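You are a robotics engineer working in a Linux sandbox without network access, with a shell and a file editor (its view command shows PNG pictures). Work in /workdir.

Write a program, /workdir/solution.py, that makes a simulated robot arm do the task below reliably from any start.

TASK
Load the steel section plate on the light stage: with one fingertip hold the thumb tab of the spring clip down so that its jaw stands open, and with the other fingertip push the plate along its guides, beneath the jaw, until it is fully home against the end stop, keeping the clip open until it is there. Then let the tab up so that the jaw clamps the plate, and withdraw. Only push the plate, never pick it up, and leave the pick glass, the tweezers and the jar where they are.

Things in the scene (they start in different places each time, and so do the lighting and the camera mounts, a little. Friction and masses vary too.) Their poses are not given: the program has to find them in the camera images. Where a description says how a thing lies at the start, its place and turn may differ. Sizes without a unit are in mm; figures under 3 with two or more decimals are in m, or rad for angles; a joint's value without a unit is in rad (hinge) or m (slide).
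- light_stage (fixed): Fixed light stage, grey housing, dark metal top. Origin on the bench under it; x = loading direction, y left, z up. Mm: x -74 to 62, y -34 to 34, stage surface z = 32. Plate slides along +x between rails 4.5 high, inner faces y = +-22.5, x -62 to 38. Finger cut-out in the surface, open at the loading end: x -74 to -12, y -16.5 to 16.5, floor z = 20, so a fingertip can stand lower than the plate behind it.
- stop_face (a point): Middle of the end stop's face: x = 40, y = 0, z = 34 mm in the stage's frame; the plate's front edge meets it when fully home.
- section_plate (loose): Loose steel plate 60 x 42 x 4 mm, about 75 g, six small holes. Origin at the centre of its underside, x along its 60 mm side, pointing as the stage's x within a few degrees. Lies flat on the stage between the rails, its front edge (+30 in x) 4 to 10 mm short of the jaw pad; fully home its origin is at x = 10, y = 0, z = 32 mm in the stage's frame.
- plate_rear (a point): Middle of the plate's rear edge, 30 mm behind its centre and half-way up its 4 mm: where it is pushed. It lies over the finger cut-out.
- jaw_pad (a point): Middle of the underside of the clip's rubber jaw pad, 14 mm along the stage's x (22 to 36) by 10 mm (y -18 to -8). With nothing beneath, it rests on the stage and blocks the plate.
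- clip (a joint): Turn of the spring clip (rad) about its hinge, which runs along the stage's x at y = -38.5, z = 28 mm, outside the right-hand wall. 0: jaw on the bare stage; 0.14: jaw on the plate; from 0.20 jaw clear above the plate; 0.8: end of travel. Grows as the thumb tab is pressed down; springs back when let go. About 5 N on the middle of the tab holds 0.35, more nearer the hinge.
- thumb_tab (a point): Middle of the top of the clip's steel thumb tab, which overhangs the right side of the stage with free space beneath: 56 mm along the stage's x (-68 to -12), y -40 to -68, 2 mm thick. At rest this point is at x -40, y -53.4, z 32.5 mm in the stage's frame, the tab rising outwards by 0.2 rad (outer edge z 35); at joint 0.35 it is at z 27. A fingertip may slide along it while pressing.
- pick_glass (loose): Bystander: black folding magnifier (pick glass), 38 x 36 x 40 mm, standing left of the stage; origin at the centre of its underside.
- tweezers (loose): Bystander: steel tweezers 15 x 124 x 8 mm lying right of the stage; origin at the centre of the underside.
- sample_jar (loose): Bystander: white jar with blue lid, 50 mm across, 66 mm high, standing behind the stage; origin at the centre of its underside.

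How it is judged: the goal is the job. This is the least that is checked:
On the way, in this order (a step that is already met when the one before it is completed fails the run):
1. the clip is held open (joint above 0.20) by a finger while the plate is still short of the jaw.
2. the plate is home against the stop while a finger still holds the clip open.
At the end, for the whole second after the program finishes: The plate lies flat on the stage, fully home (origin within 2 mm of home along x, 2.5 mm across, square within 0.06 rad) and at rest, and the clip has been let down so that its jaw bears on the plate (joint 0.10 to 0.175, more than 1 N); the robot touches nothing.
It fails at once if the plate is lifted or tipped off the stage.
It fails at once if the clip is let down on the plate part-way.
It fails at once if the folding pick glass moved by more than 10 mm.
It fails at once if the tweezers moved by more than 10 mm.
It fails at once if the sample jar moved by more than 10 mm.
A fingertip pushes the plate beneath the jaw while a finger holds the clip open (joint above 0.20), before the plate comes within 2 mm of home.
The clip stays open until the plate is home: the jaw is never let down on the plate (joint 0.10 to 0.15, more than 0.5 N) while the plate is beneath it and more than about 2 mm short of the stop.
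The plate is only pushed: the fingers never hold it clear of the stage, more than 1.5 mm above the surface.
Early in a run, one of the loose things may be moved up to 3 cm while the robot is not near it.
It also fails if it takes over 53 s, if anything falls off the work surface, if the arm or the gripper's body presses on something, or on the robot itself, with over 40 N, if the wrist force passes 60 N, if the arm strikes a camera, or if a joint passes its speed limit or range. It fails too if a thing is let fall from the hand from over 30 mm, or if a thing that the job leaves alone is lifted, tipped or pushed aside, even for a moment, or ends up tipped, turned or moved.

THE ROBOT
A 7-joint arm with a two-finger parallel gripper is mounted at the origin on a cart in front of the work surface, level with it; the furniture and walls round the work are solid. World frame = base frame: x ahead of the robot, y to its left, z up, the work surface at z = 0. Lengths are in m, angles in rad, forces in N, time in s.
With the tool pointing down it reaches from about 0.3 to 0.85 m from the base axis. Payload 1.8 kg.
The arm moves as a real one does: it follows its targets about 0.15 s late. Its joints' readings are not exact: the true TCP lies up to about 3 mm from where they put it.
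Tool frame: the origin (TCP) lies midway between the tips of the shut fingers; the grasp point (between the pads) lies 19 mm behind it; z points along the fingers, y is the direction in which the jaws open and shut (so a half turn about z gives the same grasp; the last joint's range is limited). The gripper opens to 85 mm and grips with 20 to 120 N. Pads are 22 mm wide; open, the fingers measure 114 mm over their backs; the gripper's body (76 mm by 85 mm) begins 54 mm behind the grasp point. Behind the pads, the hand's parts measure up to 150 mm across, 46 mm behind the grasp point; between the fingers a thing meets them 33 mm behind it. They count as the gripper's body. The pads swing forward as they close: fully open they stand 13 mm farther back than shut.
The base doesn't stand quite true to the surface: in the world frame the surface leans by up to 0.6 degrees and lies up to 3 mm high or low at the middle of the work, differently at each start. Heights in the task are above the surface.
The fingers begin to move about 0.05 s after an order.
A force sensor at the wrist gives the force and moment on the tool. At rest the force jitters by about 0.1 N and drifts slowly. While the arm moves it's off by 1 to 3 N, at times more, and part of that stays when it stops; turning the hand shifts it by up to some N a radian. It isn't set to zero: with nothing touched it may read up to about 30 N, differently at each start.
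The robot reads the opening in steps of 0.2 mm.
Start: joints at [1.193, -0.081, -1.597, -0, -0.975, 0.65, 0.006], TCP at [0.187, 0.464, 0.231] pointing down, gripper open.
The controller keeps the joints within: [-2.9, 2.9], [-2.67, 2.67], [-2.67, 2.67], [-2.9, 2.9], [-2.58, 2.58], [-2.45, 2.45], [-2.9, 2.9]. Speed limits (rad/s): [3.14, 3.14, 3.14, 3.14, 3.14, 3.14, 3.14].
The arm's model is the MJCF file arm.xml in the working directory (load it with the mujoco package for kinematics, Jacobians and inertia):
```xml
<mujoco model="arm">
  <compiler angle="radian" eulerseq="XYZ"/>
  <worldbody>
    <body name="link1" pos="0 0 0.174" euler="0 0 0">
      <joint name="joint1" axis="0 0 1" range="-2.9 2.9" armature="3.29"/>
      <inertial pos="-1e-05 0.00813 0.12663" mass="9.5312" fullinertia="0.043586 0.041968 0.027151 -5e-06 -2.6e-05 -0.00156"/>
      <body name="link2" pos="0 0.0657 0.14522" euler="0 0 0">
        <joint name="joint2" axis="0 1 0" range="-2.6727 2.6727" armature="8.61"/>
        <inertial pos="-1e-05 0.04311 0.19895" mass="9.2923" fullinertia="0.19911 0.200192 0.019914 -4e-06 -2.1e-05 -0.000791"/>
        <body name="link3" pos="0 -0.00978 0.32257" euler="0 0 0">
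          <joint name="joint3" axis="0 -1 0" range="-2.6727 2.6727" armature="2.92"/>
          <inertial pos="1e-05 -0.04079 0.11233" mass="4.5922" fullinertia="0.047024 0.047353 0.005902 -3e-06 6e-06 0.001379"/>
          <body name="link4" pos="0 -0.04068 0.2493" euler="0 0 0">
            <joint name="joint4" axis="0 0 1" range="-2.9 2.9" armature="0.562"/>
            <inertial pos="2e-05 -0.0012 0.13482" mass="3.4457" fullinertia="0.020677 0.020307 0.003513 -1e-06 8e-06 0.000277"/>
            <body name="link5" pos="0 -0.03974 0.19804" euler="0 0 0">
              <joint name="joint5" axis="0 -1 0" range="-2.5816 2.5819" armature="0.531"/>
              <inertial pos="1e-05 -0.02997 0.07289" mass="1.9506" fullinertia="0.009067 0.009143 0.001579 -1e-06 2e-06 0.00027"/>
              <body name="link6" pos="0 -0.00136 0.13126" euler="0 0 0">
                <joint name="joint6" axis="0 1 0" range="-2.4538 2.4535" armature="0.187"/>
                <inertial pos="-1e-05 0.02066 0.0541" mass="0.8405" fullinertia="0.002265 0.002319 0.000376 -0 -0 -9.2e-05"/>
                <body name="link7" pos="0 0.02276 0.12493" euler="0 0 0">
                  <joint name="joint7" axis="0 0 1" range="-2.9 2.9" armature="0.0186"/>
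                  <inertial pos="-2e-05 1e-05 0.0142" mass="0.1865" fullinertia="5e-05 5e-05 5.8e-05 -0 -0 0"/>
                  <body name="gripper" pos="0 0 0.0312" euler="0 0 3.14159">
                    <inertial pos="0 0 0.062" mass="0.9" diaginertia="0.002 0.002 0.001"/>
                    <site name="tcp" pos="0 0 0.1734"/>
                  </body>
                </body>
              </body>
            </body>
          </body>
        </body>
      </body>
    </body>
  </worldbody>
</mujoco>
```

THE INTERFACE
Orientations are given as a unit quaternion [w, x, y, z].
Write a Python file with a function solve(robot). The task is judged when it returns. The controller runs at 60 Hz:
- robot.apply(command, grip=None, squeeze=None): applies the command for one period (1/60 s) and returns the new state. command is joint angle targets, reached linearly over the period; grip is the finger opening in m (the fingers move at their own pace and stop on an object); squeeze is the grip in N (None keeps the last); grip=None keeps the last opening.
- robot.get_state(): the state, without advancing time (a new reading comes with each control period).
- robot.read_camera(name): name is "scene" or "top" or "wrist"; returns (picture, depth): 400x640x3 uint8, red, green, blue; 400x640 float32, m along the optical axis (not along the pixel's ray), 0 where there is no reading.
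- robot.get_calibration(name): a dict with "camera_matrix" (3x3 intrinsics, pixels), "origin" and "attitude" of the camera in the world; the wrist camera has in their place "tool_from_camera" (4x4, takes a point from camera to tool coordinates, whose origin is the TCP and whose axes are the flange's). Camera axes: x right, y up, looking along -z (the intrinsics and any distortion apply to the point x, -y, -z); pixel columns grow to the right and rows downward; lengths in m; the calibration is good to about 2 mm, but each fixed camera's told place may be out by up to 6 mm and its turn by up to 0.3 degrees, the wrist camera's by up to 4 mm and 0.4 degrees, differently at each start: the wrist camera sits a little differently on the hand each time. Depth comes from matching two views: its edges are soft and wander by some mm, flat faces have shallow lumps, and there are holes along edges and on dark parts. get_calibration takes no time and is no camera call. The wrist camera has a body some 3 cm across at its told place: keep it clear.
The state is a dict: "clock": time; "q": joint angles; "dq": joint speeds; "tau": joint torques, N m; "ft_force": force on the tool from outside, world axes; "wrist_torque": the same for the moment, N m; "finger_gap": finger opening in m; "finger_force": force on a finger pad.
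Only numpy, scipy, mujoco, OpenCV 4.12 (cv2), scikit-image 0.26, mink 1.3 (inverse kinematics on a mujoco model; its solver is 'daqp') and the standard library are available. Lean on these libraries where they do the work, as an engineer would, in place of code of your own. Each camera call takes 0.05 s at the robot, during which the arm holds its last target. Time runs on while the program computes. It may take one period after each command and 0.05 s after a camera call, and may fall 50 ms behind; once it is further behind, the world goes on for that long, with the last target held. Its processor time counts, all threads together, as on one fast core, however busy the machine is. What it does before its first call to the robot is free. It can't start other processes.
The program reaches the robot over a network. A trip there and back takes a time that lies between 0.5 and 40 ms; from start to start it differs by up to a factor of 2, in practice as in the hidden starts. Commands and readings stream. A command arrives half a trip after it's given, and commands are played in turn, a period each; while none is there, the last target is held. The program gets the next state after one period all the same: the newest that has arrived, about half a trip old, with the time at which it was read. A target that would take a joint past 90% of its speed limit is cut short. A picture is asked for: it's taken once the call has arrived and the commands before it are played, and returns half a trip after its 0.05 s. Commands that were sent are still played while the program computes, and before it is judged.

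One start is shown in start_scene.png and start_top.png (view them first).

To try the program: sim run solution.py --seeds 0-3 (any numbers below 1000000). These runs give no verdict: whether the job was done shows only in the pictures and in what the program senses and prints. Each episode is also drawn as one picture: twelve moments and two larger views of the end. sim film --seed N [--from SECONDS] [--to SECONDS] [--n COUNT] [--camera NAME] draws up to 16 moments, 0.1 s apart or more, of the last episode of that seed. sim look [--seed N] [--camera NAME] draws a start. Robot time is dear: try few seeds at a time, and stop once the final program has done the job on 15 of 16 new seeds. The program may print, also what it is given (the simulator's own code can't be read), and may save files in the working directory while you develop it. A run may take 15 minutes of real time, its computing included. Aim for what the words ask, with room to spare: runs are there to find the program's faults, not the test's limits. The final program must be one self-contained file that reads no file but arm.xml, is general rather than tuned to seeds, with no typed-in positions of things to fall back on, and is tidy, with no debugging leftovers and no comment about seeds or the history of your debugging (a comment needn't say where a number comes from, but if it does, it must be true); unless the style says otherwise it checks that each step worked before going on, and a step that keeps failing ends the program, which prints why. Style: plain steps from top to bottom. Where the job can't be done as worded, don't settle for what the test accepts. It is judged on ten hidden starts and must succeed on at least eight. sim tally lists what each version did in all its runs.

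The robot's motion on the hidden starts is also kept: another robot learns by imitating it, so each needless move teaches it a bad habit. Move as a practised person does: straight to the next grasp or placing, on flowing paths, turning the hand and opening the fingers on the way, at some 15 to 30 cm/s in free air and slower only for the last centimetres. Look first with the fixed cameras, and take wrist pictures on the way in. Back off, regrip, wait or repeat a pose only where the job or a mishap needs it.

View /workdir/start_scene.png

View /workdir/start_top.png

```bash
cd /workdir; ls -la; cat arm.xml; sim --help; sim run --help; sim film --help; sim look --help; nproc
```

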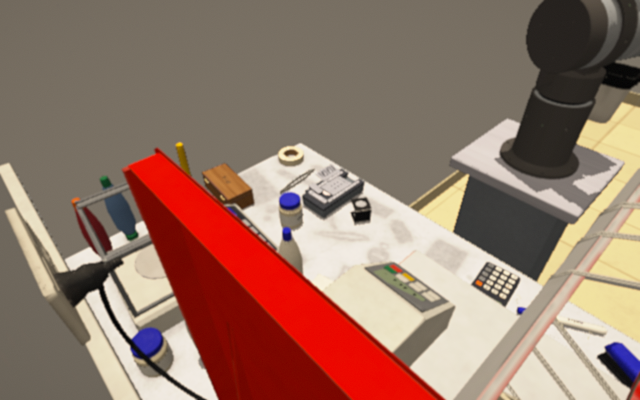

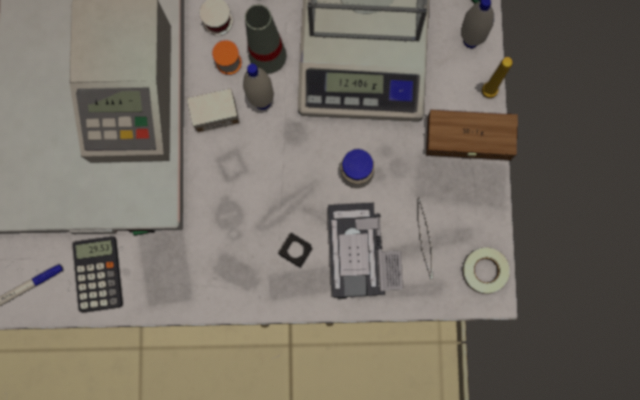

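```text
total 576
drwxr-xr-x  3 agent agent   4096 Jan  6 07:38 .
drwxr-xr-x 23 root  root    4096 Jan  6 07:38 ..
-rw-r--r--  1 agent agent   2429 Jan  1  1970 arm.xml
drwxr-xr-x  2 agent agent   4096 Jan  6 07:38 pics
-rw-r--r--  1 agent agent 309541 Jan  1  1970 start_scene.png
-rw-r--r--  1 agent agent 258413 Jan  1  1970 start_top.png
<mujoco model="arm">
  <compiler angle="radian" eulerseq="XYZ"/>
  <worldbody>
    <body name="link1" pos="0 0 0.174" euler="0 0 0">
      <joint name="joint1" axis="0 0 1" range="-2.9 2.9" armature="3.29"/>
      <inertial pos="-1e-05 0.00813 0.12663" mass="9.5312" fullinertia="0.043586 0.041968 0.027151 -5e-06 -2.6e-05 -0.00156"/>
      <body name="link2" pos="0 0.0657 0.14522" euler="0 0 0">
        <joint name="joint2" axis="0 1 0" range="-2.6727 2.6727" armature="8.61"/>
        <inertial pos="-1e-05 0.04311 0.19895" mass="9.2923" fullinertia="0.19911 0.200192 0.019914 -4e-06 -2.1e-05 -0.000791"/>
        <body name="link3" pos="0 -0.00978 0.32257" euler="0 0 0">
          <joint name="joint3" axis="0 -1 0" range="-2.6727 2.6727" armature="2.92"/>
          <inertial pos="1e-05 -0.04079 0.11233" mass="4.5922" fullinertia="0.047024 0.047353 0.005902 -3e-06 6e-06 0.001379"/>
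          <body name="link4" pos="0 -0.04068 0.2493" euler="0 0 0">
            <joint name="joint4" axis="0 0 1" range="-2.9 2.9" armature="0.562"/>
            <inertial pos="2e-05 -0.0012 0.13482" mass="3.4457" fullinertia="0.020677 0.020307 0.003513 -1e-06 8e-06 0.000277"/>
            <body name="link5" pos="0 -0.03974 0.19804" euler="0 0 0">
              <joint name="joint5" axis="0 -1 0" range="-2.5816 2.5819" armature="0.531"/>
              <inertial pos="1e-05 -0.02997 0.07289" mass="1.9506" fullinertia="0.009067 0.009143 0.001579 -1e-06 2e-06 0.00027"/>
              <body name="link6" pos="0 -0.00136 0.13126" euler="0 0 0">
                <joint name="joint6" axis="0 1 0" range="-2.4538 2.4535" armature="0.187"/>
                <inertial pos="-1e-05 0.02066 0.0541" mass="0.8405" fullinertia="0.002265 0.002319 0.000376 -0 -0 -9.2e-05"/>
                <body name="link7" pos="0 0.02276 0.12493" euler="0 0 0">
                  <joint name="joint7" axis="0 0 1" range="-2.9 2.9" armature="0.0186"/>
                  <inertial pos="-2e-05 1e-05 0.0142" mass="0.1865" fullinertia="5e-05 5e-05 5.8e-05 -0 -0 0"/>
                  <body name="gripper" pos="0 0 0.0312" euler="0 0 3.14159">
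                    <inertial pos="0 0 0.062" mass="0.9" diaginertia="0.002 0.002 0.001"/>
                    <site name="tcp" pos="0 0 0.1734"/>
                  </body>
                </body>
              </body>
            </body>
          </body>
        </body>
      </body>
    </body>
  </worldbody>
</mujoco>usage: sim [-h] {run,look,film,tally} ...

positional arguments:
  {run,look,film,tally}

options:
  -h, --help            show this help message and exit
usage: sim run [-h] [--seeds SEEDS] [--film] program

positional arguments:
  program

options:
  -h, --help     show this help message and exit
  --seeds SEEDS
  --film
usage: sim film [-h] [--seed SEED] [--from START] [--to STOP] [--n N]
                [--camera CAMERA]

options:
  -h, --help       show this help message and exit
  --seed SEED
  --from START
  --to STOP
  --n N
  --camera CAMERA
usage: sim look [-h] [--seed SEED] [--camera CAMERA]

options:
  -h, --help       show this help message and exit
  --seed SEED
  --camera CAMERA
4
```

```bash
cd /workdir; mkdir -p data; cat > cap.py <<'E'
import numpy as np, pickle, time
def solve(robot):
    d={}
    for n in ("scene","top","wrist"):
        d[n]=(robot.read_camera(n),robot.get_calibration(n))
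    d['s']=robot.get_state()
    print(d['s']); 
    for n in ("scene","top","wrist"): print(n,d[n][1])
    pickle.dump(d,open('/workdir/data/cap_%d.pkl'%(time.time()*1000),'wb'))
E
sim run cap.py --seeds 0-3; ls data pics; sim look --seed 1 --camera wrist; sim tally
```

```text
seed 0: ran (1.5 s)
  peaks (forces smoothed over 0.04 s; joint_speed as a share of its limit): {'wrist_N': 0.11, 'joint_speed': 0.0}
  printed:
    {'clock': 0.1917, 'q': array([ 1.19323561e+00, -7.55736253e-02, -1.59715784e+00,  1.38120495e-03,
           -9.77358497e-01,  6.50464694e-01,  6.20015460e-03]), 'dq': array([ 9.67611761e-05,  8.27115845e-04, -3.74590714e-04, -1.09381456e-03,
           -2.81246630e-04, -2.03026105e-04, -5.18497021e-04]), 'tau': array([-3.08753179e-02, -3.40894581e+01,  4.69630058e+01, -1.75320051e+00,
            2.22624065e+00,  3.39233257e-02, -8.41409458e-03]), 'ft_force': array([  6.64332054,  13.08782657, -21.85214033]), 'wrist_torque': array([ 0.32137688, -0.38889863, -0.13544635]), 'finger_force': 0.0, 'finger_gap': 0.085386}
    scene {'camera_matrix': array([[393.4692185 ,   0.        , 316.3232389 ],
           [  0.        , 393.4692185 , 200.14519358],
           [  0.        ,   0.        ,   1.        ]]), 'origin': array([1.00363075, 0.24688197, 0.59235387]), 'attitude': array([0.34995682, 0.16182773, 0.39973426, 0.83159758])}
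    top {'camera_matrix': array([[927.86769418,   0.        , 332.12399494],
           [  0.        , 927.86769418, 196.88350311],
           [  0.        ,   0.        ,   1.        ]]), 'origin': array([ 0.36023403, -0.20063144,  1.35462605]), 'attitude': array([ 0.70574547,  0.05685012, -0.05432433, -0.70408825])}
    wrist {'camera_matrix': array([[437.58784429,   0.        , 313.27685395],
           [  0.        , 437.58784429, 200.28852654],
           [  0.        ,   0.        ,   1.        ]]), 'tool_from_camera': array([[ 4.29582484e-04,  9.53414755e-01,  3.01662261e-01,
             7.72895126e-02],
           [ 9.99999825e-01, -2.86835131e-04, -5.17497823e-04,
            -3.17526424e-03],
           [-4.06862726e-04,  3.01662430e-01, -9.53414712e-01,
            -1.42261820e-01],
           [ 0.00000000e+00,  0.00000000e+00,  0.00000000e+00,
             1.00000000e+00]])}
seed 1: ran (1.48 s)
  peaks (forces smoothed over 0.04 s; joint_speed as a share of its limit): {'wrist_N': 0.13, 'joint_speed': 0.0}
  printed:
    {'clock': 0.1833, 'q': array([ 1.19330255e+00, -7.56449532e-02, -1.59716015e+00,  1.40065566e-03,
           -9.77402263e-01,  6.50535902e-01,  6.20183511e-03]), 'dq': array([ 0.00184272,  0.00011648,  0.0007803 ,  0.00150642, -0.00091489,
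           -0.00076393,  0.00163325]), 'tau': array([-2.85360919e-01, -3.36397103e+01,  4.69673518e+01, -1.77006915e+00,
            2.27972135e+00, -1.62232069e-02,  8.55255115e-03]), 'ft_force': array([  1.89005893, -12.22270807,  -5.6561761 ]), 'wrist_torque': array([-0.13774192,  0.0547865 , -0.15047313]), 'finger_force': 0.0, 'finger_gap': 0.085386}
    scene {'camera_matrix': array([[393.4692185 ,   0.        , 316.3232389 ],
           [  0.        , 393.4692185 , 200.14519358],
           [  0.        ,   0.        ,   1.        ]]), 'origin': array([1.02456606, 0.26887913, 0.58560771]), 'attitude': array([0.33338706, 0.15787071, 0.39068218, 0.84338446])}
    top {'camera_matrix': array([[927.86769418,   0.        , 332.12399494],
           [  0.        , 927.86769418, 196.88350311],
           [  0.        ,   0.        ,   1.        ]]), 'origin': array([ 0.37093783, -0.20304429,  1.34879672]), 'attitude': array([-0.69905859, -0.04194688,  0.04620893,  0.7123358 ])}
    wrist {'camera_matrix': array([[437.58784429,   0.        , 313.27685395],
           [  0.        , 437.58784429, 200.28852654],
           [  0.        ,   0.        ,   1.        ]]), 'tool_from_camera': array([[ 4.29582484e-04,  9.53414755e-01,  3.01662261e-01,
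             7.72897116e-02],
           [ 9.99999825e-01, -2.86835131e-04, -5.17497823e-04,
            -3.17661334e-03],
           [-4.06862726e-04,  3.01662430e-01, -9.53414712e-01,
            -1.42262892e-01],
           [ 0.00000000e+00,  0.00000000e+00,  0.00000000e+00,
             1.00000000e+00]])}
seed 2: ran (1.5 s)
  peaks (forces smoothed over 0.04 s; joint_speed as a share of its limit): {'wrist_N': 0.8, 'joint_speed': 0.01}
  printed:
    {'clock': 0.1917, 'q': array([ 1.19322490e+00, -7.56944623e-02, -1.60910669e+00,  1.36553337e-03,
           -9.77225494e-01,  6.50372248e-01,  6.20009149e-03]), 'dq': array([-0.0021048 ,  0.01458636, -0.02343996,  0.00230822, -0.00762774,
            0.00518167,  0.0001159 ]), 'tau': array([ 3.27207018e-02, -3.39159207e+01,  3.69241707e+01, -1.73738837e+00,
            2.11668854e+00,  5.51365325e-02,  2.41013431e-03]), 'ft_force': array([ -0.47354133,  -4.79835942, -18.88471427]), 'wrist_torque': array([ 0.18154185,  0.25830605, -0.07717394]), 'finger_force': 0.0, 'finger_gap': 0.085386}
    scene {'camera_matrix': array([[393.4692185 ,   0.        , 316.3232389 ],
           [  0.        , 393.4692185 , 200.14519358],
           [  0.        ,   0.        ,   1.        ]]), 'origin': array([0.99781178, 0.24572774, 0.59915806]), 'attitude': array([0.33129097, 0.15823685, 0.38725245, 0.84572036])}
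    top {'camera_matrix': array([[927.86769418,   0.        , 332.12399494],
           [  0.        , 927.86769418, 196.88350311],
           [  0.        ,   0.        ,   1.        ]]), 'origin': array([ 0.34362714, -0.22085211,  1.37522185]), 'attitude': array([-0.69423641, -0.05896042,  0.05049814,  0.71554833])}
    wrist {'camera_matrix': array([[437.58784429,   0.        , 313.27685395],
           [  0.        , 437.58784429, 200.28852654],
           [  0.        ,   0.        ,   1.        ]]), 'tool_from_camera': array([[ 4.29582484e-04,  9.53414755e-01,  3.01662261e-01,
             7.72878507e-02],
           [ 9.99999825e-01, -2.86835131e-04, -5.17497823e-04,
            -3.17833158e-03],
           [-4.06862726e-04,  3.01662430e-01, -9.53414712e-01,
            -1.42264165e-01],
           [ 0.00000000e+00,  0.00000000e+00,  0.00000000e+00,
             1.00000000e+00]])}
seed 3: ran (1.51 s)
  peaks (forces smoothed over 0.04 s; joint_speed as a share of its limit): {'wrist_N': 0.1, 'joint_speed': 0.0}
  printed:
    {'clock': 0.2, 'q': array([ 1.19313815e+00, -7.55668628e-02, -1.59715876e+00,  1.33447460e-03,
           -9.77356054e-01,  6.50457261e-01,  6.19941971e-03]), 'dq': array([ 0.00035395, -0.00050943,  0.0009488 , -0.00010233,  0.00075327,
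            0.00092045,  0.00110322]), 'tau': array([ 3.38893391e-01, -3.41782321e+01,  4.69182911e+01, -1.68651662e+00,
            2.24334067e+00,  2.72239642e-02,  4.97313549e-03]), 'ft_force': array([ 5.91647895, -0.17512609,  0.51008329]), 'wrist_torque': array([ 0.00916249, -0.06880998, -0.03715844]), 'finger_force': 0.0, 'finger_gap': 0.085386}
    scene {'camera_matrix': array([[393.4692185 ,   0.        , 316.3232389 ],
           [  0.        , 393.4692185 , 200.14519358],
           [  0.        ,   0.        ,   1.        ]]), 'origin': array([1.00244922, 0.2598179 , 0.60352179]), 'attitude': array([0.33861622, 0.16187407, 0.38854362, 0.84152819])}
    top {'camera_matrix': array([[927.86769418,   0.        , 332.12399494],
           [  0.        , 927.86769418, 196.88350311],
           [  0.        ,   0.        ,   1.        ]]), 'origin': array([ 0.34770842, -0.21567442,  1.36677347]), 'attitude': array([-0.70054893, -0.0553385 ,  0.05075342,  0.70964282])}
    wrist {'camera_matrix': array([[437.58784429,   0.        , 313.27685395],
           [  0.        , 437.58784429, 200.28852654],
           [  0.        ,   0.        ,   1.        ]]), 'tool_from_camera': array([[ 4.29582484e-04,  9.53414755e-01,  3.01662261e-01,
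             7.72892813e-02],
           [ 9.99999825e-01, -2.86835131e-04, -5.17497823e-04,
            -3.17615494e-03],
           [-4.06862726e-04,  3.01662430e-01, -9.53414712e-01,
            -1.42262508e-01],
           [ 0.00000000e+00,  0.00000000e+00,  0.00000000e+00,
             1.00000000e+00]])}
4 run
data:
cap_1799221127991.pkl
cap_1799221128087.pkl
cap_1799221128140.pkl
cap_1799221128144.pkl

pics:
picture: /workdir/pics/look_1.png
version 1, cap.py: 4 runs, on seeds 0-3; peak wrist force 1 N, highest fall 0 mm, largest shift of a thing to be left alone 0 mm
The program as it stands hasn't run.
```

```bash
cd /workdir; cat > v.py <<'E'
import pickle,glob,numpy as np,cv2
from scipy.spatial.transform import Rotation as R
rows=[]
for f in sorted(glob.glob('data/cap_*.pkl')):
    d=pickle.load(open(f,'rb'))
    (im,dp),c=d['top']
    K=c['camera_matrix'];Rm=R.from_quat(c['attitude'],scalar_first=True).as_matrix()
    v,u=np.mgrid[:400,:640]
    P=np.stack([(u-K[0,2])/K[0,0]*dp,-(v-K[1,2])/K[1,1]*dp,-dp],-1)@Rm.T+c['origin']
    z=np.where(dp>0,P[...,2],-1)
    zc=cv2.applyColorMap(np.clip((z+.01)/.07*255,0,255).astype(np.uint8),cv2.COLORMAP_JET)
    print(P[250,355])
    s=np.s_[130:340,250:490]
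    rows.append(np.vstack([cv2.resize(x[s],None,fx=2,fy=2,interpolation=cv2.INTER_CUBIC) for x in(im[...,::-1],zc)]))
cv2.imwrite('pics/v.png',np.hstack(rows))
E
python v.py
```

View /workdir/pics/v.png

View /workdir/pics/look_1.png

```text
[ 0.4721162  -0.24033954  0.02885604]
[ 4.77735897e-01 -2.39154847e-01  6.03389825e-05]
[ 0.46185077 -0.24475102 -0.00494964]
[ 0.49228136 -0.22832461  0.04193349]
```

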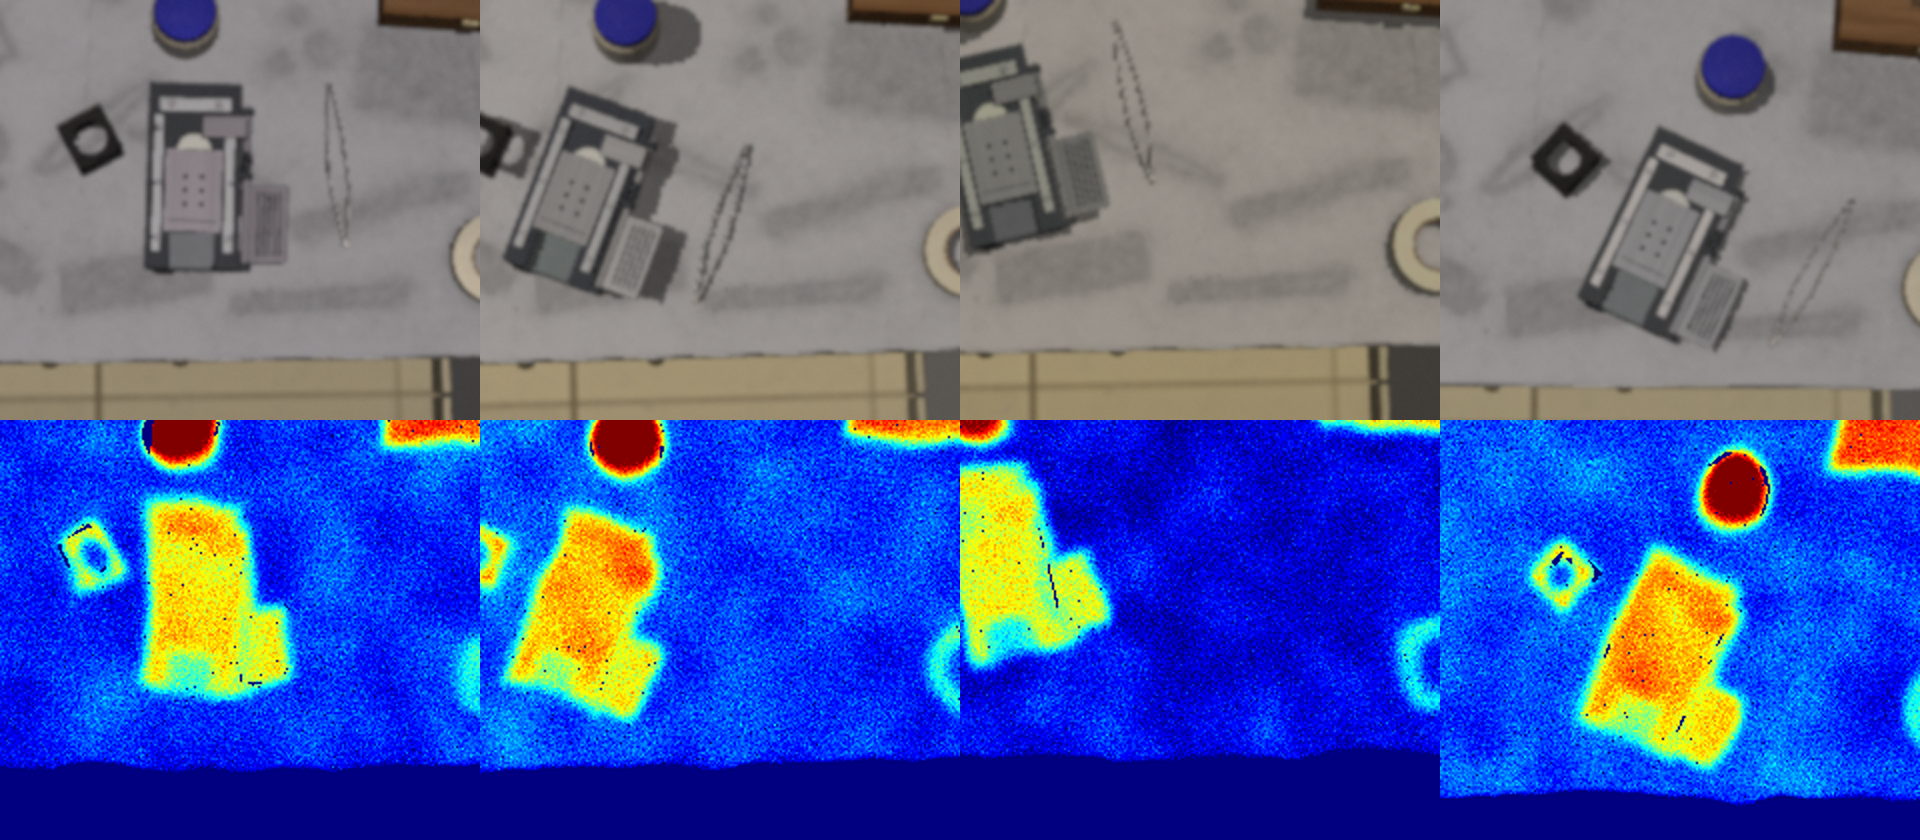

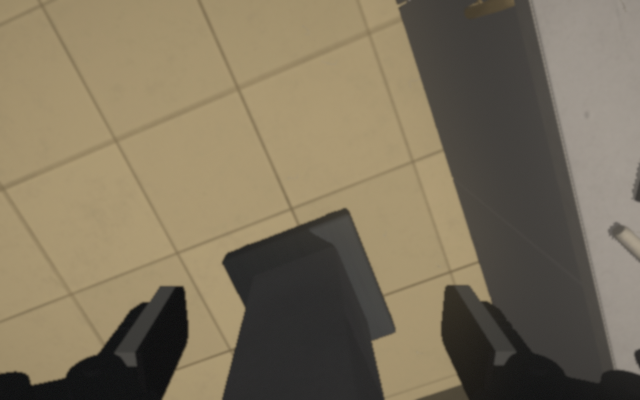

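```bash
cd /workdir; cat > v2.py <<'E'
import pickle,glob,numpy as np,cv2,mujoco
from scipy.spatial.transform import Rotation as R
np.set_printoptions(precision=3,suppress=True,linewidth=150)
d=pickle.load(open(sorted(glob.glob('data/cap_*.pkl'))[0],'rb'))
H=np.full((300,400),-.05)
for n in('top','scene'):
    (im,dp),c=d[n]
    K=c['camera_matrix'];Rm=R.from_quat(c['attitude'],scalar_first=True).as_matrix()
    v,u=np.mgrid[:400,:640]
    P=(np.stack([(u-K[0,2])/K[0,0]*dp,-(v-K[1,2])/K[1,1]*dp,-dp],-1)@Rm.T+c['origin'])[dp>0]
    i=((1.1-P[:,0])/.004).astype(int);j=((.8-P[:,1])/.004).astype(int);k=(i>=0)&(i<300)&(j>=0)&(j<400)
    np.maximum.at(H,(i[k],j[k]),P[k,2])
im=cv2.resize(cv2.applyColorMap(np.clip((H+.05)/.45*255,0,255).astype(np.uint8),cv2.COLORMAP_JET),None,fx=3,fy=3,interpolation=0)
for x in np.arange(0,1.1,.1): cv2.putText(im,'%.1f'%x,(0,int((1.1-x)/.004*3)),0,.5,(255,255,255))
for y in np.arange(-.7,.8,.1): cv2.putText(im,'%.1f'%y,(int((.8-y)/.004*3),890),0,.5,(255,255,255))
cv2.imwrite('pics/v.png',im)
m=mujoco.MjModel.from_xml_path('arm.xml');D=mujoco.MjData(m);D.qpos=d['s']['q'];mujoco.mj_forward(m,D);print(D.site_xpos,D.site_xmat.reshape(3,3)); print(D.xpos)
E
python v2.py
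```

View /workdir/pics/v.png

```text
[[0.186 0.462 0.228]] [[ 0.374  0.927 -0.004]
 [ 0.927 -0.374 -0.007]
 [-0.008 -0.001 -1.   ]]
[[ 0.     0.     0.   ]
 [ 0.     0.     0.174]
 [-0.061  0.024  0.319]
 [-0.061 -0.002  0.641]
 [ 0.069  0.214  0.653]
 [ 0.179  0.384  0.663]
 [ 0.209  0.456  0.558]
 [ 0.187  0.464  0.433]
 [ 0.187  0.464  0.402]]
```

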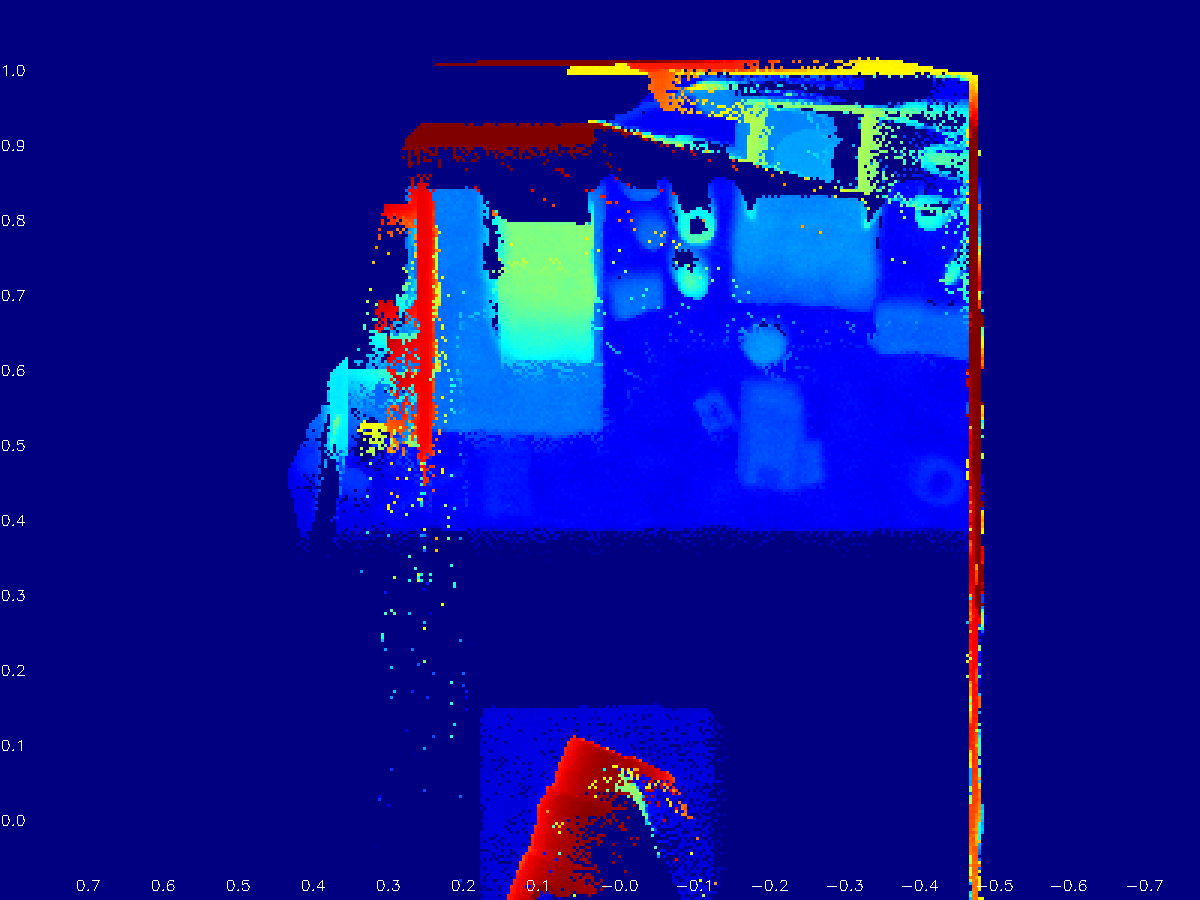

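```bash
cd /workdir; cat > base.py <<'E'
import cv2, mink, mujoco, numpy as np
from scipy.spatial.transform import Rotation
cv2.setNumThreads(1)
DT=1/60
def pose(R,p):
    T=np.eye(4);T[:3,:3]=R;T[:3,3]=p;return T
def rz(a): return Rotation.from_euler('z',a).as_matrix()
DOWN=np.diag([1.,-1,-1])
def cloud(depth,K,T):
    v,u=np.nonzero(depth>0);d=depth[v,u]
    return np.c_[(u-K[0,2])/K[0,0]*d,-(v-K[1,2])/K[1,1]*d,-d]@T[:3,:3].T+T[:3,3]
CELL=.003
def templates():
    out=[]
    g=(np.arange(73)-36)*CELL
    X,Y=np.meshgrid(g,g,indexing='ij')
    for a in np.radians(np.arange(-90,91,3)):
        x=(X*np.cos(a)+Y*np.sin(a))*1e3;y=(-X*np.sin(a)+Y*np.cos(a))*1e3
        box=lambda a,b,c,d,m=0:(x>a-m)&(x<b+m)&(y>c-m)&(y<d+m)
        h=.034*(box(-74,62,-34,34)|box(-68,-12,-68,-30)|box(-20,36,-42,-30))
        h[box(-74,-45,-16.5,16.5)]=.02
        w=(box(-74,62,-34,34,15)|box(-68,-12,-68,-30,15)).astype(np.float32)
        out.append((a,cv2.GaussianBlur(h.astype(np.float32),(0,0),1),w/w.sum()))
    return out
def coarse(depth,c,tm):
    T=pose(Rotation.from_quat(c['attitude'],scalar_first=True).as_matrix(),c['origin'])
    P=cloud(depth,c['camera_matrix'],T)
    lo=np.array([.25,-.55]);n=(190,260)
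    ij=np.round((P[:,:2]-lo)/CELL).astype(int);k=((ij>=0)&(ij<n)).all(1)
    idx=ij[k,0]*n[1]+ij[k,1];z=P[k,2]
    bench=np.median(z[abs(z)<.015])
    H=(np.bincount(idx,np.clip(z-bench,0,.06),n[0]*n[1])/np.maximum(np.bincount(idx,None,n[0]*n[1]),1)).reshape(n).astype(np.float32)
    best=[]
    for a,h,w in tm:
        e=cv2.matchTemplate(H*H,w,cv2.TM_CCORR)-2*cv2.matchTemplate(H,w*h,cv2.TM_CCORR)+(w*h*h).sum()
        v,_,(j,i),_=cv2.minMaxLoc(e);best.append((v**.5,a,i,j))
    v,a,i,j=min(best)
    return pose(rz(a),[*(lo+(np.array([i,j])+36)*CELL),bench]),v
class Arm:
    def __init__(s):
        s.m=mujoco.MjModel.from_xml_path('arm.xml');s.cfg=mink.Configuration(s.m);s.d=mujoco.MjData(s.m)
        s.task=mink.FrameTask('tcp','site',1.,.5);s.post=mink.PostureTask(s.m,1e-3);s.log=[]
    def start(s,robot):
        s.r=robot;s.st=robot.get_state();s.cfg.update(s.st['q']);s.post.set_target(s.st['q']);s.T=s.fk(s.st['q'])
    def fk(s,q):
        s.d.qpos[:]=q;mujoco.mj_kinematics(s.m,s.d);return pose(s.d.site_xmat[0].reshape(3,3),s.d.site_xpos[0])
    def step(s,T,grip=None):
        s.task.set_target(mink.SE3.from_matrix(T));s.post.set_target(s.cfg.q)
        for _ in range(2): s.cfg.integrate_inplace(mink.solve_ik(s.cfg,[s.task,s.post],DT,'daqp',1e-8),DT)
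        s.T=T;s.st=s.r.apply(s.cfg.q,grip);s.log.append((T,s.cfg.q.copy(),s.st))
    def move(s,T,dur,grip=None):
        A=s.T;rv=Rotation.from_matrix(T[:3,:3]@A[:3,:3].T).as_rotvec();n=int(dur/DT)
        for t in np.arange(1,n+1)/n:
            u=t**3*(10-15*t+6*t*t)
            s.step(pose(Rotation.from_rotvec(rv*u).as_matrix()@A[:3,:3],A[:3,3]+u*(T[:3,3]-A[:3,3])),grip)
E
cat base.py > cap2.py; cat >> cap2.py <<'E'
import pickle,time
def solve(robot):
    tm=templates();arm=Arm();arm.start(robot)
    D={'top':(robot.read_camera('top'),robot.get_calibration('top')),'c':robot.get_calibration('wrist'),'w':[]}
    S,v=coarse(D['top'][0][1],D['top'][1],tm);print(S[:3,3],np.degrees(np.arctan2(S[1,0],S[0,0])),v,robot.get_state()['clock']);D['S']=S
    def snap():
        im=robot.read_camera('wrist');st=robot.get_state();D['w'].append((im,st,arm.fk(st['q'])))
    snap()
    for i,(z,dur) in enumerate([(.11,3.5),(.08,.6),(.055,.6)]):
        arm.move(S@pose(DOWN,[-.062,-.03,z]),dur,.053)
        arm.move(arm.T,.5);snap()
        print(arm.fk(arm.st['q'])[:3,3]-arm.T[:3,3],arm.st['finger_gap'],arm.st['q'])
    D['log']=arm.log
    pickle.dump(D,open('/workdir/data/b_%.3f_%.3f.pkl'%tuple(S[:2,3]),'wb'))
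E
sim run cap2.py --seeds 0-3; ls data
```

```text
seed 0: ran (7.93 s, 0.09 s of it while the program computed)
  peaks (forces smoothed over 0.04 s; joint_speed as a share of its limit): {'wrist_N': 0.98, 'joint_speed': 0.38}
  printed:
    [ 0.508      -0.238       0.00435492] -24.0 0.004565387868434702 0.15
    [-7.30071467e-06  1.46267416e-04  3.60937693e-05] 0.053072 [-4.94112952e-01 -7.39006299e-03 -1.76445480e+00  8.64685538e-05
     -8.81719670e-01  5.02827514e-01 -7.53969849e-02]
    [ 0.0001338  -0.00015596  0.00022162] 0.053072 [-4.94345580e-01  2.46800842e-02 -1.79550738e+00 -1.09779973e-04
     -8.53937805e-01  4.67097545e-01 -7.53982695e-02]
    [ 9.74831225e-05 -1.43265224e-04  1.87960944e-04] 0.053072 [-4.94346230e-01  5.54042958e-02 -1.81817978e+00 -1.25560353e-04
     -8.29402178e-01  4.38309345e-01 -7.53992566e-02]
seed 1: ran (7.91 s, 0.09 s of it while the program computed)
  peaks (forces smoothed over 0.04 s; joint_speed as a share of its limit): {'wrist_N': 0.93, 'joint_speed': 0.32}
  printed:
    [ 0.541     -0.118     -0.0025936] 12.0 0.004899627818508025 0.15
    [-1.8953595e-05  1.1806836e-04  3.5352758e-05] 0.053072 [-3.11902941e-01  3.30811807e-02 -1.73949482e+00  5.54083402e-05
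     -8.65791300e-01  5.03230557e-01 -5.21502672e-01]
    [ 0.00015717 -0.00012863  0.00021426] 0.053072 [-3.12121502e-01  6.60074099e-02 -1.76899087e+00 -1.09017818e-04
     -8.38172582e-01  4.68058007e-01 -5.21500565e-01]
    [ 9.91812791e-05 -1.18981778e-04  1.69950525e-04] 0.053072 [-3.12129356e-01  9.73625427e-02 -1.79033719e+00 -1.22184942e-04
     -8.13853211e-01  4.39790230e-01 -5.21500660e-01]
seed 2: ran (7.93 s, 0.1 s of it while the program computed)
  peaks (forces smoothed over 0.04 s; joint_speed as a share of its limit): {'wrist_N': 0.93, 'joint_speed': 0.33}
  printed:
    [ 0.523      -0.16        0.00424625] -21.0 0.004773483587922838 0.1583
    [-1.05618837e-04 -1.44488087e-04  4.73840009e-05] 0.053072 [-3.43287852e-01 -5.52695413e-02 -1.80943127e+00 -5.94936821e-04
     -8.99081575e-01  4.88347243e-01  2.30740694e-02]
    [ 1.77043969e-04 -6.88366343e-05  2.20615529e-04] 0.053072 [-3.43439237e-01 -2.28482684e-02 -1.84132726e+00 -3.39711921e-05
     -8.70456870e-01  4.52287239e-01  2.30745186e-02]
    [ 1.45497417e-04 -6.66917154e-05  1.93882092e-04] 0.053072 [-3.43443746e-01  8.39516930e-03 -1.86461996e+00 -5.01098797e-05
     -8.45068037e-01  4.23203232e-01  2.30732396e-02]
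seed 3: ran (7.95 s, 0.1 s of it while the program computed)
  peaks (forces smoothed over 0.04 s; joint_speed as a share of its limit): {'wrist_N': 1.01, 'joint_speed': 0.38}
  printed:
    [ 0.526      -0.229       0.00196313] -3.0000000000000004 0.004965428943646732 0.1583
    [-1.12935728e-05  1.55340577e-04  3.60263422e-05] 0.053072 [-4.99008444e-01  7.29869218e-02 -1.69095392e+00  9.05282421e-05
     -8.51936736e-01  5.25747997e-01 -4.46820162e-01]
    [ 0.00013591 -0.00016044  0.00021936] 0.053072 [-4.99242245e-01  1.04724489e-01 -1.72043034e+00 -1.08352296e-04
     -8.25394118e-01  4.90670284e-01 -4.46820520e-01]
    [ 8.99864775e-05 -1.42516351e-04  1.80294933e-04] 0.053072 [-4.99244227e-01  1.34875483e-01 -1.74186338e+00 -1.22885003e-04
     -8.02082763e-01  4.62483258e-01 -4.46821405e-01]
seed 0 drawn, picture: /workdir/pics/film_8_0.png
seed 1 drawn, picture: /workdir/pics/film_8_1.png
seed 2 drawn, picture: /workdir/pics/film_8_2.png
seed 3 drawn, picture: /workdir/pics/film_8_3.png
4 run
b_0.508_-0.238.pkl
b_0.523_-0.160.pkl
b_0.526_-0.229.pkl
b_0.541_-0.118.pkl
cap_1799221127991.pkl
cap_1799221128087.pkl
cap_1799221128140.pkl
cap_1799221128144.pkl
```

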